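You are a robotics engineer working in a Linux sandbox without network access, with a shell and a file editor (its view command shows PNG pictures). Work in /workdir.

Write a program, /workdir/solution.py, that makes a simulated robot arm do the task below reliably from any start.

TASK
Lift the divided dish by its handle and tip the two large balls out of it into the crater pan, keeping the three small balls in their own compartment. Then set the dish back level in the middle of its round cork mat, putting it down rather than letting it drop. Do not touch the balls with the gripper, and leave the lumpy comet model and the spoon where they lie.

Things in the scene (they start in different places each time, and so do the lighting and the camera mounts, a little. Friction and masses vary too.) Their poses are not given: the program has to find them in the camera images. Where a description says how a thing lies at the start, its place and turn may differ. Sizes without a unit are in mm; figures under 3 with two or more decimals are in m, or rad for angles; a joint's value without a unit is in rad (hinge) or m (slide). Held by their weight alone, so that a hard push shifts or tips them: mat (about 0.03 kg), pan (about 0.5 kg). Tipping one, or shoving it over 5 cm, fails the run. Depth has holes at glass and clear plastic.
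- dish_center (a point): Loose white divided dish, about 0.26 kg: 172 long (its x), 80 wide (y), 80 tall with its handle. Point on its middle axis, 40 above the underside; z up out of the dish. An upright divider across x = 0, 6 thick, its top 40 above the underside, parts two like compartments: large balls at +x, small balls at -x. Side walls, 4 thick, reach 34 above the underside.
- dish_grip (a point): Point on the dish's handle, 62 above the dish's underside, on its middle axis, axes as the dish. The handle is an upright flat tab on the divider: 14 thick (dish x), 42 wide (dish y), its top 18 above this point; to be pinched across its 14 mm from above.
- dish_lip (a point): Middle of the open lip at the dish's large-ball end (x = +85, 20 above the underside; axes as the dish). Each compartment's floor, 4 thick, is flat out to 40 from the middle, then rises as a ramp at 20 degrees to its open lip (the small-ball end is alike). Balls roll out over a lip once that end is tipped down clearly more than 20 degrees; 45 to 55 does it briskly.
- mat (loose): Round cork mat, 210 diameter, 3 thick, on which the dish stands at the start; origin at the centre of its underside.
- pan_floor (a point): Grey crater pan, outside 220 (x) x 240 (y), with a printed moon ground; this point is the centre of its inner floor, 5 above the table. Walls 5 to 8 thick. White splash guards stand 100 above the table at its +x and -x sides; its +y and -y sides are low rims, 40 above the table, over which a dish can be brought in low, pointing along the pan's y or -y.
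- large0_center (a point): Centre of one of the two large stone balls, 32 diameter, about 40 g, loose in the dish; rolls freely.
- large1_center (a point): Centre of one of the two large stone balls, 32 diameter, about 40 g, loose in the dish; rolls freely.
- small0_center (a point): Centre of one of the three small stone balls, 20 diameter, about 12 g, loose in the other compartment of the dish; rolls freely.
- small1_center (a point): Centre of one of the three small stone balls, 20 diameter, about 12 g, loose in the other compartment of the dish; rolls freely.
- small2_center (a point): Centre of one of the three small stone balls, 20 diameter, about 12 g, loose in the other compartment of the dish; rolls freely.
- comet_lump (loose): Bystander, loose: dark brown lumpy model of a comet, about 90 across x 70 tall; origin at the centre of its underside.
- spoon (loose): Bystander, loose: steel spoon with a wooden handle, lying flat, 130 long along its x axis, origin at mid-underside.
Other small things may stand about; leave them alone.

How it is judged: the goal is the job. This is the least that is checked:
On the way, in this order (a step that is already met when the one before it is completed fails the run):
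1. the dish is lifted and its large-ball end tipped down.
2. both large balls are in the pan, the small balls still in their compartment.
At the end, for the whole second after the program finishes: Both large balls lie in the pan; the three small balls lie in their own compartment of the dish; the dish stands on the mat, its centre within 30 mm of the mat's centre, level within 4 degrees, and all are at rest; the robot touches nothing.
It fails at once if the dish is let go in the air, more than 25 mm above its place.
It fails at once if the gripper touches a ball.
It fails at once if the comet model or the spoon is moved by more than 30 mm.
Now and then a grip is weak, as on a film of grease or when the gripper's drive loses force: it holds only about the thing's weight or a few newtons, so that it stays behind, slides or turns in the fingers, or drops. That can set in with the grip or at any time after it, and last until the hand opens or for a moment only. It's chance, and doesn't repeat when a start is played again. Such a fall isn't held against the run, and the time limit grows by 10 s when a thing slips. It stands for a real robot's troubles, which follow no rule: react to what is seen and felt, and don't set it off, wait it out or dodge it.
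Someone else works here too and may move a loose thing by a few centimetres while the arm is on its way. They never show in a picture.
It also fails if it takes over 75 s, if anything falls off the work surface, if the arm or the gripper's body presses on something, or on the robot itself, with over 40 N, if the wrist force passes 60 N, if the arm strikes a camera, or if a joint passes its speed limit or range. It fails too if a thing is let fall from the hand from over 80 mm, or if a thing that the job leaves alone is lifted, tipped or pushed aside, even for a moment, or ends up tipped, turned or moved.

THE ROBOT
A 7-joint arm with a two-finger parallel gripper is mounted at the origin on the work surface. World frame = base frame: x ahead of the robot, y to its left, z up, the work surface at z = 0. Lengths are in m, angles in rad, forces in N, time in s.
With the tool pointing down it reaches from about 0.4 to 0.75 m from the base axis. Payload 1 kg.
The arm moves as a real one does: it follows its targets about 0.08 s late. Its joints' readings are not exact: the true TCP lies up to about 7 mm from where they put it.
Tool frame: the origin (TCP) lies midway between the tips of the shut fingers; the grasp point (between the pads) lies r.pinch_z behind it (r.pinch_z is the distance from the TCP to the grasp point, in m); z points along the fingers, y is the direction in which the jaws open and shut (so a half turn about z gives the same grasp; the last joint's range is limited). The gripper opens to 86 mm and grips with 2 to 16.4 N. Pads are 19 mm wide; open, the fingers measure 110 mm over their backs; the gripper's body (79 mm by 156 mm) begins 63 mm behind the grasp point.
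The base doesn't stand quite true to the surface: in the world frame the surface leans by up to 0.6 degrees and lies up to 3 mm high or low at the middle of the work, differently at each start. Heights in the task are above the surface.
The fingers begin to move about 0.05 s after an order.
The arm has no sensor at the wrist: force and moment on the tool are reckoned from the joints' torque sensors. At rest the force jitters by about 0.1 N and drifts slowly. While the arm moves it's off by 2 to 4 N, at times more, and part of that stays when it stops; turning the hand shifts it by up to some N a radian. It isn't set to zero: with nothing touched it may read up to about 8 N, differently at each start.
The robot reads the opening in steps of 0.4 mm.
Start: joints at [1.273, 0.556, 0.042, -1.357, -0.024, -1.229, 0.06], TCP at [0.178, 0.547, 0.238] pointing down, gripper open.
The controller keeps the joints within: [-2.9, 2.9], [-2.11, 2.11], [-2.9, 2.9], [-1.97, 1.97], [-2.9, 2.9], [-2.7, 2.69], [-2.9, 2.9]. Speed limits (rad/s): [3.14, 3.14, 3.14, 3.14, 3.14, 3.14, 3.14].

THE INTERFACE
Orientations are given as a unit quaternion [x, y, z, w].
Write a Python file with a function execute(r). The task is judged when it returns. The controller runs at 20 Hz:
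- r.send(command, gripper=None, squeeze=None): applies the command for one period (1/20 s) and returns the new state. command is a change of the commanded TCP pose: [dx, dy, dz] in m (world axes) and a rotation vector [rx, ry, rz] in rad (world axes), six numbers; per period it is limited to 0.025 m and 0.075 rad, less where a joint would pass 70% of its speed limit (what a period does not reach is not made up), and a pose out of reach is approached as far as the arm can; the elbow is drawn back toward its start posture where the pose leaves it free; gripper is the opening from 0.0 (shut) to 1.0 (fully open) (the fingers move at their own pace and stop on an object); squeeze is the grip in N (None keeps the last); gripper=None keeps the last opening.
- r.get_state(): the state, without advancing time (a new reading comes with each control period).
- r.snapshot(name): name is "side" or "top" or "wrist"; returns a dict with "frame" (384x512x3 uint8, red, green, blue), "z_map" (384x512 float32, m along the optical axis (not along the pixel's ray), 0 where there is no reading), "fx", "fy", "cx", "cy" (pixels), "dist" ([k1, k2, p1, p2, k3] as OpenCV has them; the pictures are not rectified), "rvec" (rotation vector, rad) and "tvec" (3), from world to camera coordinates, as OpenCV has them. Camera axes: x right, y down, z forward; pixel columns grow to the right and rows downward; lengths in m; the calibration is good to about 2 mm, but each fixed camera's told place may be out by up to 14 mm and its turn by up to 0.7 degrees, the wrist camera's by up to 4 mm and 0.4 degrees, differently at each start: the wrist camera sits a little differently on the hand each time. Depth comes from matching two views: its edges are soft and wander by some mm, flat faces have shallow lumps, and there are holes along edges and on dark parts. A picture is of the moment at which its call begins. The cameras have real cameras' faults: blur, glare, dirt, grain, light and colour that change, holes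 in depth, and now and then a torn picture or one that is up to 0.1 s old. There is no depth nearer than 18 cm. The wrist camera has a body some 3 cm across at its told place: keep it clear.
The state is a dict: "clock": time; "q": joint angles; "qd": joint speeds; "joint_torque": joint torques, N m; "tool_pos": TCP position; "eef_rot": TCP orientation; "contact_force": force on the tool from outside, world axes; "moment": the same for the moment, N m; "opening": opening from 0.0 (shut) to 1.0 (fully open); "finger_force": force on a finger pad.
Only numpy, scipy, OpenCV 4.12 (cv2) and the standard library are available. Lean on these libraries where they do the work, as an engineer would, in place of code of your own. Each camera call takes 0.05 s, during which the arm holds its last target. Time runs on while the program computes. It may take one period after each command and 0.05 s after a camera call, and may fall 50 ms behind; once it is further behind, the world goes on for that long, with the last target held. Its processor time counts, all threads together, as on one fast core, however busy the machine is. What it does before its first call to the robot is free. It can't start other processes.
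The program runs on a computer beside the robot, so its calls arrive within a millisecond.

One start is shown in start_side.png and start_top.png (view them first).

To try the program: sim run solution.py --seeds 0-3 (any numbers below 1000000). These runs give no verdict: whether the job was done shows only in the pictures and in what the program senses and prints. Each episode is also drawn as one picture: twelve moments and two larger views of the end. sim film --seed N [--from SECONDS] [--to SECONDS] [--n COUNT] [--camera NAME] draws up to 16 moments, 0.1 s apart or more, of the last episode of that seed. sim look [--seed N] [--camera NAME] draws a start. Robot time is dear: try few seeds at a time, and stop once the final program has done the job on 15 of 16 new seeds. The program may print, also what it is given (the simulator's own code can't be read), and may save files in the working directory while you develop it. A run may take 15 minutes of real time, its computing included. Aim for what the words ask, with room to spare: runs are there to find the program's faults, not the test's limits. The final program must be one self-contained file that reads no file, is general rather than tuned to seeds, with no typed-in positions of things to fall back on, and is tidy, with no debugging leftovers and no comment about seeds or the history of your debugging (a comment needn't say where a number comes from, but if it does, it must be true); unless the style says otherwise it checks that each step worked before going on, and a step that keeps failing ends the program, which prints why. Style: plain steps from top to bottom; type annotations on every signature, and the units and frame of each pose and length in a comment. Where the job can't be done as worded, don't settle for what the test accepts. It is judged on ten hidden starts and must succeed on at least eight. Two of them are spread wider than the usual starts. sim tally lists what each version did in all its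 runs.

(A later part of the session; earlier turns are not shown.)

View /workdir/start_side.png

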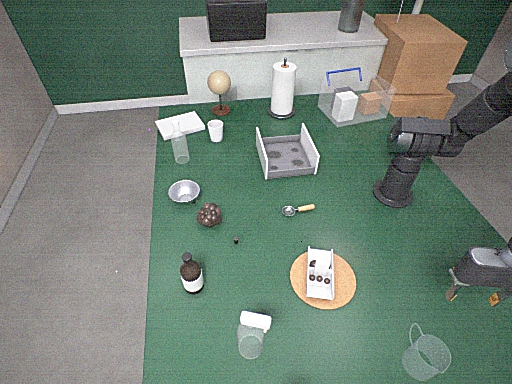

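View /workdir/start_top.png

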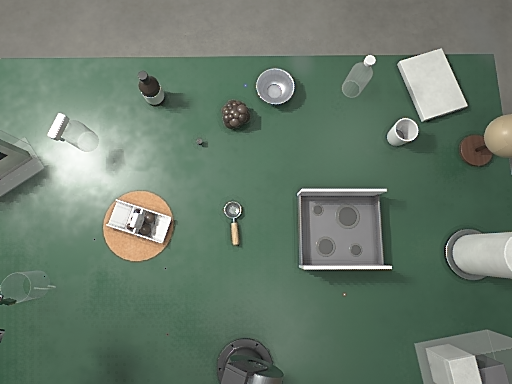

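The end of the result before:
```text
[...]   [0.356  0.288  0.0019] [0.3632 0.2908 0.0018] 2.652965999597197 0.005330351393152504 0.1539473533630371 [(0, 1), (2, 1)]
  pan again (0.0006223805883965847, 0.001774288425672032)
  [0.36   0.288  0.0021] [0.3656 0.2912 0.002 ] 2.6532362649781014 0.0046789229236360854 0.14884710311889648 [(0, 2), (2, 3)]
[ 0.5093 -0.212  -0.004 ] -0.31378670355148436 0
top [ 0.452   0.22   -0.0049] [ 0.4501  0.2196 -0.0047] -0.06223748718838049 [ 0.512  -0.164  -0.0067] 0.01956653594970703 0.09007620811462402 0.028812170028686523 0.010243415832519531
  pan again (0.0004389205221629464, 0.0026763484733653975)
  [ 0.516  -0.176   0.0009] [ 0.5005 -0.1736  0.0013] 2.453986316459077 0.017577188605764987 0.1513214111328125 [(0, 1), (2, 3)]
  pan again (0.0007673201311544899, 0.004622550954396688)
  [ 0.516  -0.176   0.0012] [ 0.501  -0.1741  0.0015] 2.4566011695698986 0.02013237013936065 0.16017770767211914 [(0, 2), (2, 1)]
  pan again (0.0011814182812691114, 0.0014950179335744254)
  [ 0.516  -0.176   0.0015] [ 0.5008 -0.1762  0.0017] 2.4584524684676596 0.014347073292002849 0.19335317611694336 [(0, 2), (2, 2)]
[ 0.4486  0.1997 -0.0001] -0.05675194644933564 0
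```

```bash
cd /workdir; cat > mkdev.sh <<'E'
#!/bin/bash
# builds dev.py = solution + recorder ($1 = optional python hook run before each send)
cp solution.py dev.py
cat >> dev.py <<EOF

_execute = execute
class _Rec:
    def __init__(s, r): s.r=r; s.pinch_z=r.pinch_z; s.L=[]; s.S=[]; s.v={}
    def get_state(s): return s.r.get_state()
    def send(s,c,gripper=None,squeeze=None):
        st=s.r.get_state()
        ${1:-pass}
        st=s.r.send(c,gripper=gripper,squeeze=squeeze); s.L.append(st); return st
    def snapshot(s,n):
        st=s.r.get_state(); d=s.r.snapshot(n); s.S.append((n,st,d)); return d
def execute(r):
    import pickle,os
    w=_Rec(r)
    try: _execute(w)
    finally:
        t=r.get_state()['clock']; k=w.S[1][2]['tvec']
        f='/workdir/data/r%05d.pkl'%(int(abs(k[0]+k[1])*1e6)%100000)
        pickle.dump((w.L,w.S),open(f,'wb')); print('end',t,f)
EOF
E
chmod +x mkdev.sh; ./mkdev.sh; time sim run dev.py --seeds 1-2
```

```text
seed 1: stopped at 37.77 s: the program stopped with an error, or used up its computing time (37.77 s, 0.87 s of it while the program computed)
  peaks (forces smoothed over 0.04 s; joint_speed as a share of its limit): {'wrist_N': 6.5, 'joint_speed': 0.36}
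  printed:
    Traceback (most recent call last):
      File "/workdir/dev.py", line 843, in execute
        pickle.dump((w.L,w.S),open(f,'wb')); print('end',t,f)
        ~~~~~~~~~~~^^^^^^^^^^^^^^^^^^^^^^^^
    OSError: [Errno 27] File too large
    survey [ 0.447  0.199 -0.002] -0.06 [ 0.516 -0.176  0.001] [-0.003 -0.021] [ 0.004 -0.012  0.007]
    counts [0, 2]
    dish 8.47 [ 0.5042 -0.1764  0.0014] -0.684 0.018
    dish 9.3 [ 0.5047 -0.1768  0.0016] -0.684 0.017
    hand 10.4 400 [ 0.4  0.9  0.4 -7.6  1.8  4.5] 0.88 49.9 0.0
    at grasp [-0.18  0.78 -0.18 -1.61  0.17 -0.79  1.82] [ 0.1 -0.1  1.5 -0.1 -3.6 -0.1]
    hand 11.2 400 [ -0.4  -6.4  -6.7 -40.7  -2.5  -7.9] 0.88 14.0 16.4
    pan 0.0014995025923156663 0.0006967236600696652
    side 1 0.00888566472802188
    carry [np.float64(0.02), np.float64(0.02), np.float64(0.02), np.float64(0.02), np.float64(0.024), np.float64(0.03), np.float64(0.046), np.float64(0.057), np.float64(0.06), np.float64(0.06), np.float64(0.06), np.float64(0.06)]
    hand 11.6 400 [-0.1 -1.6  0.1 11.4  3.9  0.2] 0.91 14.0 16.4
    hand 11.9 400 [-0.1 -2.   0.1 12.3  0.7  0.5] 0.9 14.0 16.4
    hand 12.25 400 [-0.  -3.2  0.1 18.5  5.9 -0. ] 0.88 14.0 16.4
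    hand 12.55 400 [-0.  -2.9  0.1 17.5  1.6  2.6] 0.87 14.0 16.4
    hand 12.85 400 [-0.1 -2.3  0.  14.5  2.3  1.6] 0.88 14.0 16.4
    hand 13.15 400 [-0.2 -2.5 -0.  15.  -0.2  0.5] 0.87 14.0 16.4
    hand 13.45 400 [-0.1 -3.   0.  18.7  1.3  2.3] 0.86 14.0 16.4
    hand 13.75 400 [-0.1 -3.2  0.2 19.1 -0.3  0. ] 0.87 14.0 16.4
    hand 14.05 400 [-0.2 -3.5  0.  20.4 -1.1  0.9] 0.86 14.0 16.4
    hand 14.35 400 [-0.2 -3.7 -0.  21.7 -0.9  1.2] 0.87 14.0 16.4
    hand 14.65 400 [-0.3 -3.  -0.  18.4 -2.3  0.6] 0.86 14.0 16.4
    hand 14.95 400 [-0.2 -3.4  0.1 20.6  1.9  1.7] 0.87 14.0 16.4
    hand 15.25 400 [-0.2 -2.9  0.1 17.6 -2.7  2.4] 0.86 14.0 16.4
    hand 15.55 400 [-0.1 -2.1 -0.  12.9  3.1  1.5] 0.86 14.0 16.4
    hand 15.85 400 [-0.2 -1.1  0.   8.1 -1.5  1.8] 0.86 14.0 16.4
    hand 16.15 400 [-0.2 -2.9  0.1 17.5  1.3  1.7] 0.86 14.0 16.4
    hand 16.45 400 [-0.1 -2.8 -0.  16.4  0.8  0.9] 0.86 14.0 16.4
    hand 16.75 400 [-0.2 -2.7 -0.  16.7 -2.1 -0.1] 0.84 14.0 16.4
    hand 17.05 400 [-0.  -1.9 -0.  11.5  3.6  0.3] 0.84 14.0 16.4
    hand 17.35 400 [-0.2 -0.6 -0.1  5.1  0.3 -0.4] 0.88 14.0 16.4
    hand 17.65 400 [-0.1 -3.6  0.  22.  -3.4  0.6] 0.86 14.0 16.4
    hand 17.95 400 [-0.1 -3.   0.  18.3 -1.1  0.1] 0.85 14.0 16.4
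    hand 18.25 400 [-0.2 -3.8 -0.  21.2 -1.8  1.1] 0.84 14.0 16.4
    hand 18.55 400 [-0.1 -1.1 -0.   7.4  2.9  1.5] 0.86 14.0 16.4
    hand 18.85 400 [-0.1 -2.4 -0.  15.2 -1.3  1.7] 0.85 14.0 16.4
    hand 19.2 400 [-0.1 -3.1  0.  18.7  2.4  0.9] 0.85 14.0 16.4
    hand 19.5 400 [-0.1 -2.8  0.  16.8 -0.9  2.7] 0.85 14.0 16.4
    hand 19.8 400 [-0.2 -1.5 -0.1 10.7 -0.8  2.2] 0.86 14.0 16.4
    hand 20.1 400 [-0.3 -2.9 -0.1 18.9 -5.7 -0.6] 0.84 14.0 16.4
    hand 20.4 400 [-0.2 -1.8 -0.  13.3 -2.2  2. ] 0.87 14.0 16.4
    hand 20.7 400 [ -0.1   5.4  -0.5 -20.7  -7.7   2.7] 0.87 14.0 16.4
    hand 21.0 400 [ -0.2   2.3   0.3 -12.3  -9.3   2.2] 0.88 14.0 16.4
    hand 21.3 400 [-0.3  0.3  0.2  2.7 -5.8  0.6] 0.93 14.0 16.4
    hand 21.6 400 [-0.2  1.7  0.2 -5.6 -0.2  2.4] 0.94 14.0 16.4
    hand 21.9 400 [-0.1  1.4  0.3 -2.5  2.3 -1.5] 0.95 14.0 16.4
    hand 22.2 400 [-0.1  1.   0.2 -0.9  2.3  0.3] 0.94 14.0 16.4
    tilted [ 0.86  0.94 -0.18 -1.45 -0.41 -1.37  0.97] [-0.3 -1.1  0.4  0.9  0.6 -2.8]
    hand 23.3 400 [-0.1  0.4  0.3  2.6  0.8  0.4] 0.93 14.0 16.4
    hand 23.6 400 [-0.   1.2  0.2 -2.7  2.5 -0. ] 0.94 14.0 16.4
    hand 23.9 400 [-0.1  2.3  0.2 -6.6  1.  -1.7] 0.95 14.0 16.4
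    hand 24.2 400 [-0.3  0.6  0.2  1.5 -0.6  0.5] 0.94 14.0 16.4
    hand 24.5 400 [ 0.   1.6  0.2 -4.2 -1.1 -0.1] 0.95 14.0 16.4
    hand 24.8 400 [-0.2  0.1  0.3  3.   2.4 -0.4] 0.94 14.0 16.4
    hand 25.1 400 [-0.1  1.3  0.2 -1.5  0.1 -2.7] 0.95 14.0 16.4
    hand 25.4 400 [-0.1  0.6  0.2 -0.5 -0.7  1. ] 0.94 14.0 16.4
    hand 25.7 400 [-0.2 -0.4  0.3  6.8 -2.7 -0.6] 0.92 14.0 16.4
    carry [np.float64(0.06), np.float64(0.06), np.float64(0.06), np.float64(0.06), np.float64(0.06), np.float64(0.06), np.float64(0.06), np.float64(0.056), np.float64(0.038), np.float64(0.02), np.float64(0.02), np.float64(0.02)]
    hand 26.51 400 [-0.2  1.2  0.2 -3.2 -3.8 -1.8] 0.91 14.0 16.4
    hand 26.81 400 [-0.2  1.   0.2 -1.  -2.9  1. ] 0.91 14.0 16.4
    hand 27.21 400 [-0.1 -0.1  0.2  2.7  0.6  0.7] 0.89 14.0 16.4
    hand 27.51 400 [-0.1  0.5  0.1 -0.3  4.4  0.9] 0.9 14.0 16.4
    hand 27.81 400 [-0.2  0.3  0.1 -0.1  0.6 -0.8] 0.9 14.0 16.4
    hand 28.11 400 [-0.1  0.4  0.2  1.4  4.8  1.1] 0.91 14.0 16.4
    hand 28.41 400 [-0.1  0.8  0.2 -0.6 -4.5 -0. ] 0.9 14.0 16.4
    hand 28.71 400 [-0.2 -0.5  0.2  5.  -4.6  1. ] 0.88 14.0 16.4
    hand 29.01 400 [-0.1  0.2  0.2  2.3  3.6 -1.3] 0.9 14.0 16.4
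    hand 29.31 400 [-0.1  1.2  0.1 -3.4  1.6  0.5] 0.89 14.0 16.4
    hand 29.61 400 [-0.2  0.7  0.2 -1.6 -1.3  2.4] 0.89 14.0 16.4
    hand 29.91 400 [-0.2  1.   0.2 -4.   2.3  0.3] 0.89 14.0 16.4
    hand 30.21 400 [-0.3  1.2  0.2 -2.1 -5.6 -0.8] 0.89 14.0 16.4
    hand 30.51 400 [-0.2  0.8  0.2 -1.3  1.7  0.9] 0.91 14.0 16.4
    hand 30.81 400 [-0.2  1.   0.2 -3.6 -0.5 -1.1] 0.92 14.0 16.4
    hand 31.11 400 [-0.2  0.3  0.3  2.1 -1.  -0.1] 0.91 14.0 16.4
    mat [ 0.516      -0.176       0.00074295] [ 0.52       -0.176       0.00190658]
    hand 31.86 400 [-0.1  0.1  0.3  4.2 -1.2 -0.1] 0.88 14.0 16.4
    touch True [ 1.5 -0.4  7.2 -2.3 -1.6 -0.6]
    dish 34.57 [ 0.5114 -0.1768  0.0012] 0.464 0.023
    [-0.00858298 -0.00082332  0.0001867 ] 3 0
    2
seed 2: stopped at 39.48 s: the program stopped with an error, or used up its computing time (39.48 s, 0.78 s of it while the program computed)
  peaks (forces smoothed over 0.04 s; joint_speed as a share of its limit): {'wrist_N': 6.05, 'joint_speed': 0.26}; upsets: ['pan was moved 19 mm at 17.1 s']
  printed:
    Traceback (most recent call last):
      File "/workdir/dev.py", line 843, in execute
        pickle.dump((w.L,w.S),open(f,'wb')); print('end',t,f)
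        ~~~~~~~~~~~^^^^^^^^^^^^^^^^^^^^^^^^
    OSError: [Errno 27] File too large
    survey [ 0.508 -0.212 -0.004] -0.31 [0.356 0.288 0.002] [-0.013  0.002] [-0.024 -0.008 -0.011]
    counts [0, 2]
    dish 9.38 [0.3653 0.2899 0.002 ] -0.491 0.005
    dish 10.21 [0.3649 0.2906 0.0021] -0.488 0.005
    hand 11.31 400 [ 0.6  0.  -0.1 -0.2  1.9  1.5] 0.87 49.9 0.0
    at grasp [ 0.72  0.63 -0.   -1.9  -0.   -0.61 -0.36] [-1.   0.5 -0.2  1.1  2.4  0.4]
    hand 12.11 400 [ 1.3  1.6 -0.6  2.   3.5 -1.1] 0.89 14.0 16.4
    pan 0.001259959396717928 0.0002330188670635396
    side -1 0.0014776611614024837
    carry [np.float64(0.021), np.float64(0.021), np.float64(0.021), np.float64(0.02), np.float64(0.02), np.float64(0.02), np.float64(0.02), np.float64(0.037), np.float64(0.055), np.float64(0.059), np.float64(0.059), np.float64(0.058)]
    hand 12.46 400 [-0.3  0.   0.1 -0.5 -8.4  1. ] 0.88 14.0 16.4
    hand 12.76 400 [-0.2 -0.2  0.1 -0.9 -2.7  2.1] 0.89 14.0 16.4
    hand 13.11 400 [-0.2  0.2  0.1 -2.5 -4.8  2.5] 0.89 14.0 16.4
    hand 13.41 400 [ -0.1   1.9   0.1 -10.   -3.    1.8] 0.88 14.0 16.4
    hand 13.71 400 [-0.3  0.9  0.  -6.4 -5.8  2.1] 0.87 14.0 16.4
    hand 14.01 400 [-0.2  1.5  0.  -8.7 -4.2  2.1] 0.87 14.0 16.4
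    hand 14.31 400 [-0.   1.6 -0.  -9.9  3.   3.7] 0.88 14.0 16.4
    hand 14.61 400 [-0.2  1.7 -0.  -9.8 -3.2  3.8] 0.85 14.0 16.4
    hand 14.91 400 [ -0.3   2.2  -0.  -13.6  -6.5   4.1] 0.86 14.0 16.4
    hand 15.21 400 [-0.1  0.8  0.1 -6.1 -5.1  1. ] 0.84 14.0 16.4
    hand 15.51 400 [-0.2  0.4  0.1 -3.5 -6.7  1.8] 0.86 14.0 16.4
    hand 15.81 400 [ -0.2   2.5   0.1 -14.8  -4.1   2.5] 0.86 14.0 16.4
    hand 16.11 400 [ -0.2   2.1   0.  -12.3  -2.4   2. ] 0.83 14.0 16.4
    hand 16.41 400 [-0.2  1.5  0.2 -8.5 -6.5  2.8] 0.87 14.0 16.4
    hand 16.71 400 [ -0.1   1.9   0.1 -11.   -2.3   3. ] 0.86 14.0 16.4
    hand 17.01 400 [-0.4 -0.5  0.1 -0.6 -6.9  3.7] 0.84 14.0 16.4
    hand 17.31 400 [ -0.4   2.4   0.1 -13.   -3.7   1.4] 0.85 14.0 16.4
    hand 17.61 400 [ -0.1   1.7   0.  -10.5  -0.6   2.2] 0.85 14.0 16.4
    hand 17.91 400 [-0.4  0.7  0.1 -5.3 -6.5  3. ] 0.86 14.0 16.4
    hand 18.21 400 [-0.3  1.5  0.1 -9.9 -7.6  1.3] 0.83 14.0 16.4
    hand 18.51 400 [-0.1  1.1  0.1 -6.7 -2.1 -0.3] 0.84 14.0 16.4
    hand 18.91 400 [ -0.2   2.3   0.1 -12.6  -7.8   3.7] 0.83 14.0 16.4
    hand 19.21 400 [-0.3  0.9  0.1 -7.3 -6.7  1.9] 0.86 14.0 16.4
    hand 19.51 400 [-0.1  0.3 -0.  -4.2 -4.1  0.6] 0.82 14.0 16.4
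    hand 19.81 400 [-0.1  0.1  0.1 -2.2 -4.9  2.5] 0.87 14.0 16.4
    hand 20.11 400 [-0.2  0.4  0.1 -4.8 -4.7  2.3] 0.86 14.0 16.4
    hand 20.41 400 [-0.  -1.4  0.1  2.4 -4.9 -0.7] 0.86 14.0 16.4
    hand 20.71 400 [-0.2 -0.1  0.1 -4.  -5.7  0.8] 0.93 14.0 16.4
    hand 21.01 400 [-0.2  0.   0.2 -4.2 -3.1  4.8] 0.96 14.0 16.4
    hand 21.31 400 [-0.2  0.   0.2 -4.6 -3.1  0.9] 0.95 14.0 16.4
    hand 21.61 400 [-0.2 -0.6  0.3 -2.1 -4.5  2.3] 0.95 14.0 16.4
    hand 21.91 400 [-0.2 -0.1  0.2 -4.1 -3.9  3. ] 0.95 14.0 16.4
    hand 22.21 400 [-0.4 -0.   0.2 -3.8 -8.   3.6] 0.95 14.0 16.4
    tilted [-0.94  0.85  0.34 -1.44  0.54 -1.27 -0.62] [-1.7  0.5 -0.7  1.4  0.6  0.1]
    hand 23.11 400 [-0.2  1.   0.1 -9.  -5.3  3. ] 0.96 14.0 16.4
    hand 23.41 400 [-0.3  0.8  0.1 -7.3 -9.   2. ] 0.96 14.0 16.4
    hand 23.71 400 [-0.2 -0.   0.2 -4.3 -2.9  2.1] 0.95 14.0 16.4
    hand 24.01 400 [-0.3  0.4  0.2 -5.8 -4.4  3.4] 0.95 14.0 16.4
    hand 24.31 400 [ -0.3   0.3   0.2  -5.1 -10.1   3.9] 0.96 14.0 16.4
    hand 24.61 400 [ -0.4  -1.2   0.2   2.6 -11.1   2.5] 0.95 14.0 16.4
    hand 24.91 400 [-0.3 -0.5  0.3  0.3 -7.2  3.6] 0.95 14.0 16.4
    hand 25.21 400 [-0.2 -0.8  0.2  0.7 -2.8  0.8] 0.95 14.0 16.4
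    hand 25.51 400 [-0.3 -0.2  0.3 -0.9 -5.1  0.8] 0.95 14.0 16.4
    carry [np.float64(0.058), np.float64(0.058), np.float64(0.059), np.float64(0.059), np.float64(0.046), np.float64(0.028), np.float64(0.02), np.float64(0.02), np.float64(0.02), np.float64(0.02), np.float64(0.021), np.float64(0.021)]
    hand 26.31 400 [-0.5  0.1  0.3 -2.7 -8.4  1.9] 0.94 14.0 16.4
    hand 26.61 400 [-0.4  0.4  0.2 -4.3 -4.8  2.5] 0.93 14.0 16.4
    hand 27.01 400 [-0.4 -0.   0.2 -2.6 -6.3  2.5] 0.93 14.0 16.4
    hand 27.31 400 [-0.4  1.5  0.3 -9.5 -9.1  1.5] 0.94 14.0 16.4
    hand 27.61 400 [-0.3 -0.4  0.3 -1.  -7.3  0.5] 0.93 14.0 16.4
    hand 27.91 400 [-0.3  0.8  0.2 -6.6 -7.5 -0.5] 0.92 14.0 16.4
    hand 28.21 400 [-0.2  0.6  0.2 -5.3 -4.6  2.3] 0.91 14.0 16.4
    hand 28.51 400 [-0.3  0.6  0.2 -4.6 -5.8  1. ] 0.93 14.0 16.4
    hand 28.81 400 [-0.3  0.5  0.2 -4.6 -6.3  2.2] 0.92 14.0 16.4
    hand 29.11 400 [-0.3  0.9  0.2 -5.9 -4.1  3.1] 0.92 14.0 16.4
    hand 29.41 400 [-0.4 -0.   0.3 -2.9 -7.1  1.7] 0.93 14.0 16.4
    hand 29.71 400 [-0.4  1.3  0.2 -9.1 -8.6  1.6] 0.93 14.0 16.4
    hand 30.01 400 [-0.2  0.1  0.3 -1.6 -5.7  3.2] 0.95 14.0 16.4
    hand 30.31 400 [ -0.4   0.6   0.3  -5.8 -10.6   1.6] 0.93 14.0 16.4
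    hand 30.61 400 [-0.2  1.1  0.2 -7.6 -7.7 -0.7] 0.94 14.0 16.4
    hand 30.91 400 [-0.4 -0.1  0.2 -0.2 -7.1  0.7] 0.93 14.0 16.4
    hand 31.21 400 [-0.3  0.4  0.2 -3.3 -4.   1.2] 0.94 14.0 16.4
    hand 31.51 400 [-0.4  0.6  0.2 -5.4 -7.6  3.3] 0.92 14.0 16.4
    hand 31.81 400 [-0.4  0.7  0.1 -6.4 -5.9  1.9] 0.93 14.0 16.4
    hand 32.11 400 [-0.4  0.7  0.3 -6.  -5.3  2.1] 0.93 14.0 16.4
    mat [0.356     0.288     0.0020751] [0.36       0.288      0.00232533]
    hand 32.86 400 [-0.3  1.3  0.2 -9.3 -3.   2.6] 0.91 14.0 16.4
    touch True [ 1.7 -0.4  0.5 -1.7 -2.7 -0.9]
    dish 36.17 [0.3572 0.2861 0.002 ] -0.835 0.009
    [-2.75433307e-03 -1.93845953e-03  8.96617052e-05] 3 0
    2
seed 1 drawn, picture: /workdir/pics/film_5_1.png
seed 2 drawn, picture: /workdir/pics/film_5_2.png
2 run

real	0m52.472s
user	0m0.027s
sys	0m0.007s
```

```bash
cd /workdir; ls -la data; rm data/r*; sim film --seed 2 --from 16 --to 26 --n 16 --camera side;  sim film --seed 2 --from 16 --to 26 --n 12 --camera top; sim film --seed 2 --from 19 --to 24 --n 12 --camera wrist
```

View /workdir/pics/film_5_2.png

```text
total 175924
drwxr-xr-x 2 agent agent     4096 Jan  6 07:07 .
drwxr-xr-x 4 agent agent     4096 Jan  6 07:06 ..
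-rw-r--r-- 1 agent agent 20891173 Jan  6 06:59 e1799218762768.pkl
-rw-r--r-- 1 agent agent 20891173 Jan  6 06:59 e1799218763508.pkl
-rw-r--r-- 1 agent agent  4130630 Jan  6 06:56 g1799218588867.pkl
-rw-r--r-- 1 agent agent 67108864 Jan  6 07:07 r63687.pkl
-rw-r--r-- 1 agent agent 67108864 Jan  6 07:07 r99934.pkl
picture: /workdir/pics/part_0_2.png
picture: /workdir/pics/part_1_2.png
picture: /workdir/pics/part_2_2.png
```

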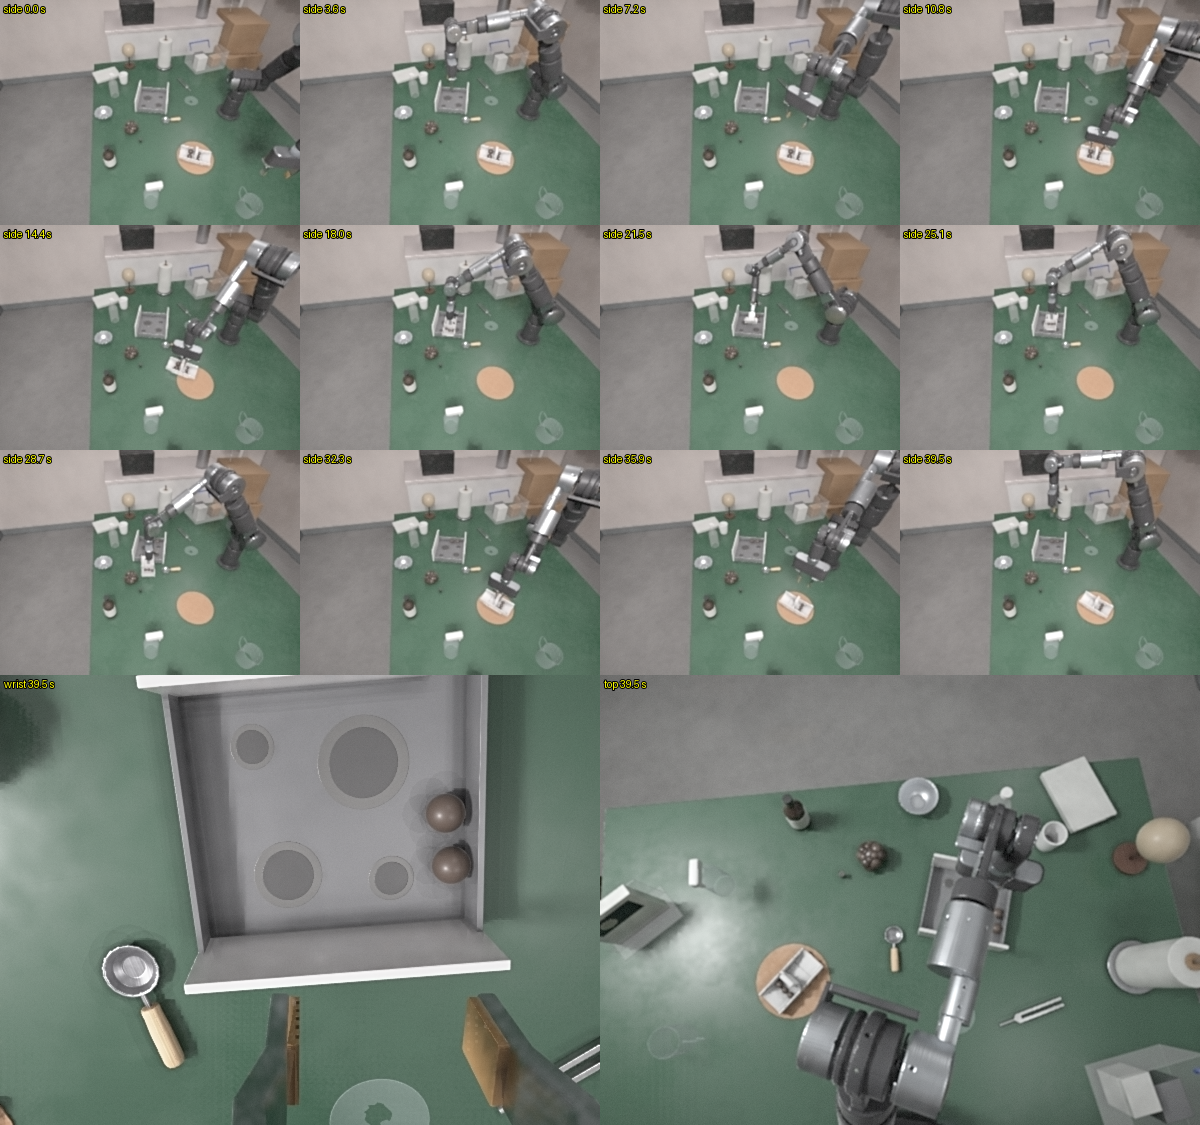

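View /workdir/pics/part_1_2.png

View /workdir/pics/part_2_2.png

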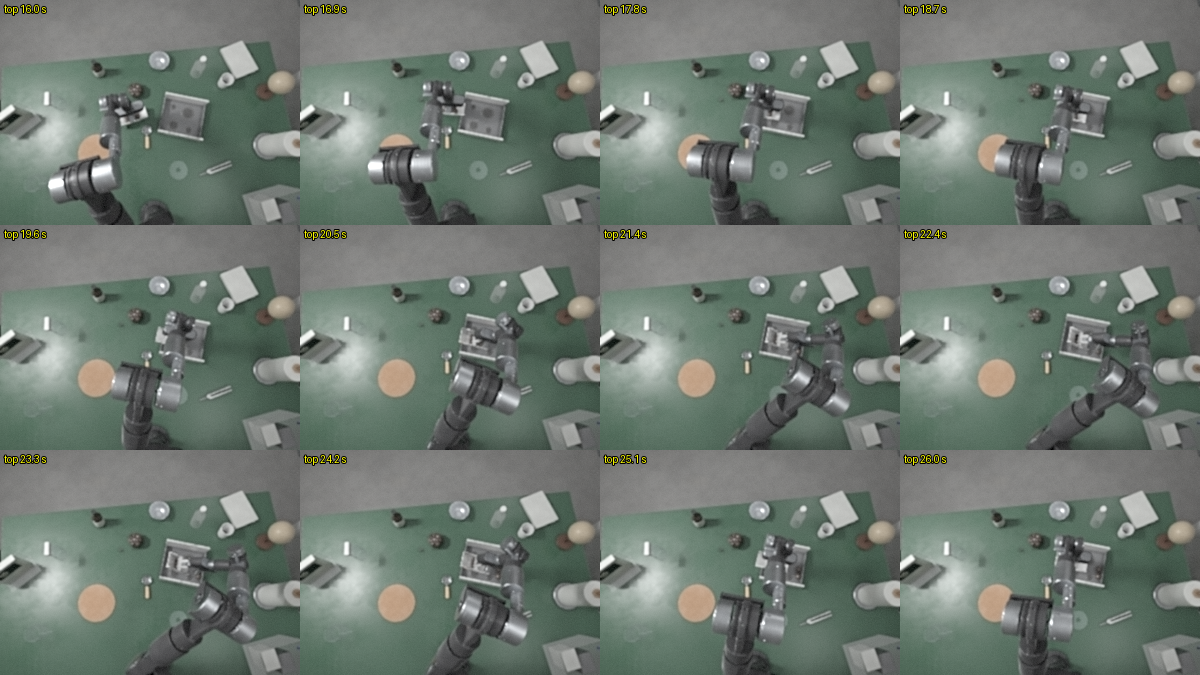

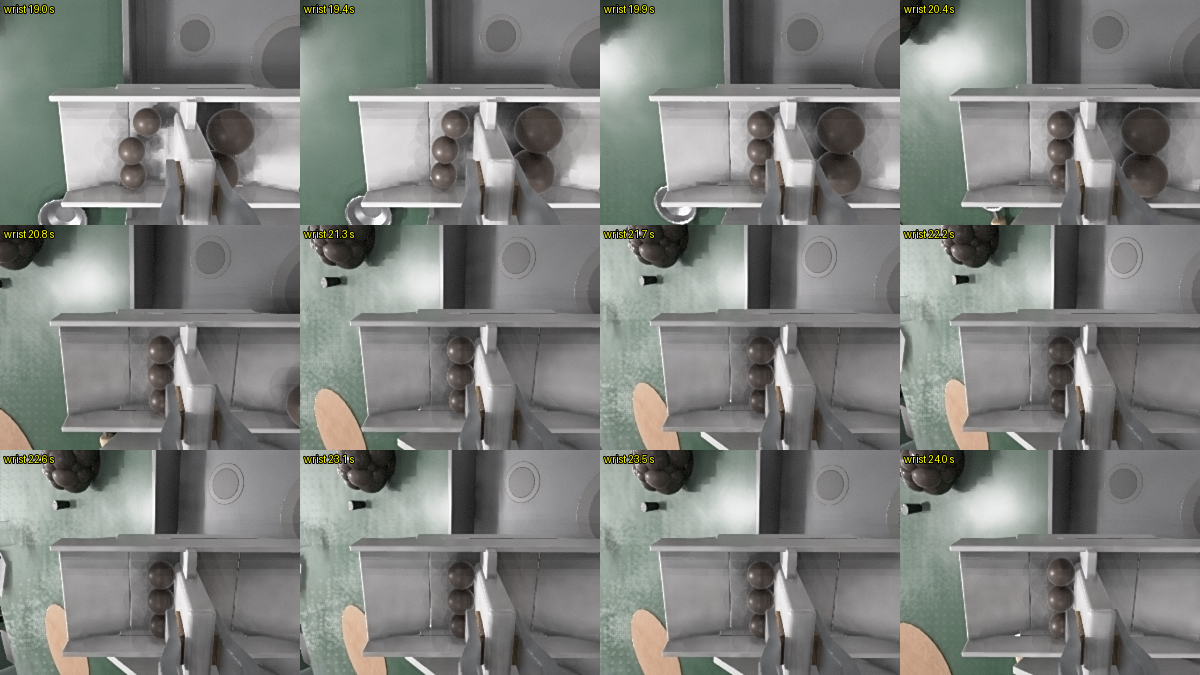

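```bash
cd /workdir; cp solution.py reach.py; cat >> reach.py <<'E'

def execute(r):
    arm=Arm(r)
    def go(T,name):
        arm.swing(T); arm.wait(.2)
        print(name,(difference(arm.tcp(),T)*1000).round(1),r.get_state()['q'].round(2),round(np.linalg.norm(wrist_centre(T)-SHOULDER),3),round(twist(T),2))
    a=1.35
    for rad in (.46,.43,.41,.39,.37,.35):
        go(hand_down((rad*np.cos(a),rad*np.sin(a),.053),a),rad)
    go(hand_down((.45*np.cos(a),.45*np.sin(a),.053),a),.45)
    go(hand_down((.45*np.cos(a),.45*np.sin(a),.25),a),.45)
    for tw in (2.5,2.8,3.0,3.1,0,-2.8,-3.1):
        go(hand_down((.45*np.cos(1),.45*np.sin(1),.25),1+tw),tw)
E
sim run reach.py --seeds 1 | head -30
for s in $(seq 10 33); do sim look --seed $s --camera top; done | awk '{print $2}' > looks.txt
python3 -c "
import cv2,numpy as np
I=[cv2.imread(f.strip())[50:330,60:440] for f in open('looks.txt')]
cv2.imwrite('m.png',np.vstack([np.hstack(I[i:i+5]+[I[0]*0]*(5-len(I[i:i+5]))) for i in range(0,24,5)]))"
```

View /workdir/m.png

```text
seed 1: ran (23.7 s)
  peaks (forces smoothed over 0.04 s; joint_speed as a share of its limit): {'wrist_N': 2.32, 'joint_speed': 0.57}
  printed:
    0.46 [ -1.9  -1.2  -7.4 -13.5   5.7   0.7] [ 1.44  0.61 -0.05 -1.92  0.05 -0.6   0.01] 0.467 0.0
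    0.43 [ 1.1  1.6  0.7  3.2 -0.6 -1.7] [ 1.54  0.63 -0.18 -1.96  0.2  -0.58 -0.13] 0.437 0.0
    0.41 [ 0.   0.6  0.5  1.2 -0.3  0.1] [ 1.65  0.66 -0.35 -1.96  0.39 -0.58 -0.31] 0.418 0.0
    0.39 [ 0.8  1.1  0.7  2.4 -0.5 -1.2] [ 1.78  0.72 -0.54 -1.97  0.61 -0.62 -0.51] 0.398 0.0
    0.37 [ 0.4  1.   0.7  2.5 -0.6 -0.2] [ 1.9   0.83 -0.76 -1.97  0.88 -0.72 -0.76] 0.379 0.0
    0.35 [ 0.6  0.6  0.8  2.3 -0.6 -1.4] [ 2.04  1.1  -1.13 -1.97  1.25 -1.02 -1.08] 0.359 0.0
    0.45 [ 0.4  0.1 -0.1  0.5  0.1 -1.6] [ 1.93  1.08 -0.99 -1.7   1.06 -1.01 -0.82] 0.457 0.0
    0.45 [ 0.3  0.2 -0.2  0.4  0.4 -1.2] [ 1.95  0.65 -0.91 -1.53  0.53 -1.23 -0.39] 0.528 0.0
    2.5 [ 0.2  1.1  0.3 -0.8  1.8 -0.5] [ 1.16  0.33 -0.14 -1.7   0.05 -1.11 -2.49] 0.528 2.5
    2.8 [ 0.1  1.1  0.5 -1.3  1.4  0.2] [ 1.11  0.32 -0.08 -1.72  0.03 -1.11 -2.77] 0.528 2.8
    3.0 [-0.3  1.3 -0.1 -2.6  1.9  1.1] [ 0.91  0.26  0.18 -1.78 -0.05 -1.1  -2.89] 0.528 3.0
    3.1 [ 0.1  1.   0.6 -1.5  0.6  1.4] [ 0.61  0.21  0.55 -1.87 -0.12 -1.1  -2.89] 0.528 3.1
    0 [ 0.5  1.2  0.3  1.7 -0.5  0.5] [ 1.16  0.33 -0.15 -1.7   0.05 -1.12  0.  ] 0.528 0.0
    -2.8 [ 0.1  0.8  0.4 -2.   0.2 -0.1] [ 1.37  0.42 -0.44 -1.63  0.2  -1.13  2.68] 0.528 -2.8
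    -3.1 [ 0.2  1.4  0.3 -2.4  0.4 -0.1] [ 1.48  0.5  -0.63 -1.59  0.31 -1.16  2.88] 0.528 -3.1
seed 1 drawn, picture: /workdir/pics/film_6_1.png
1 run
```

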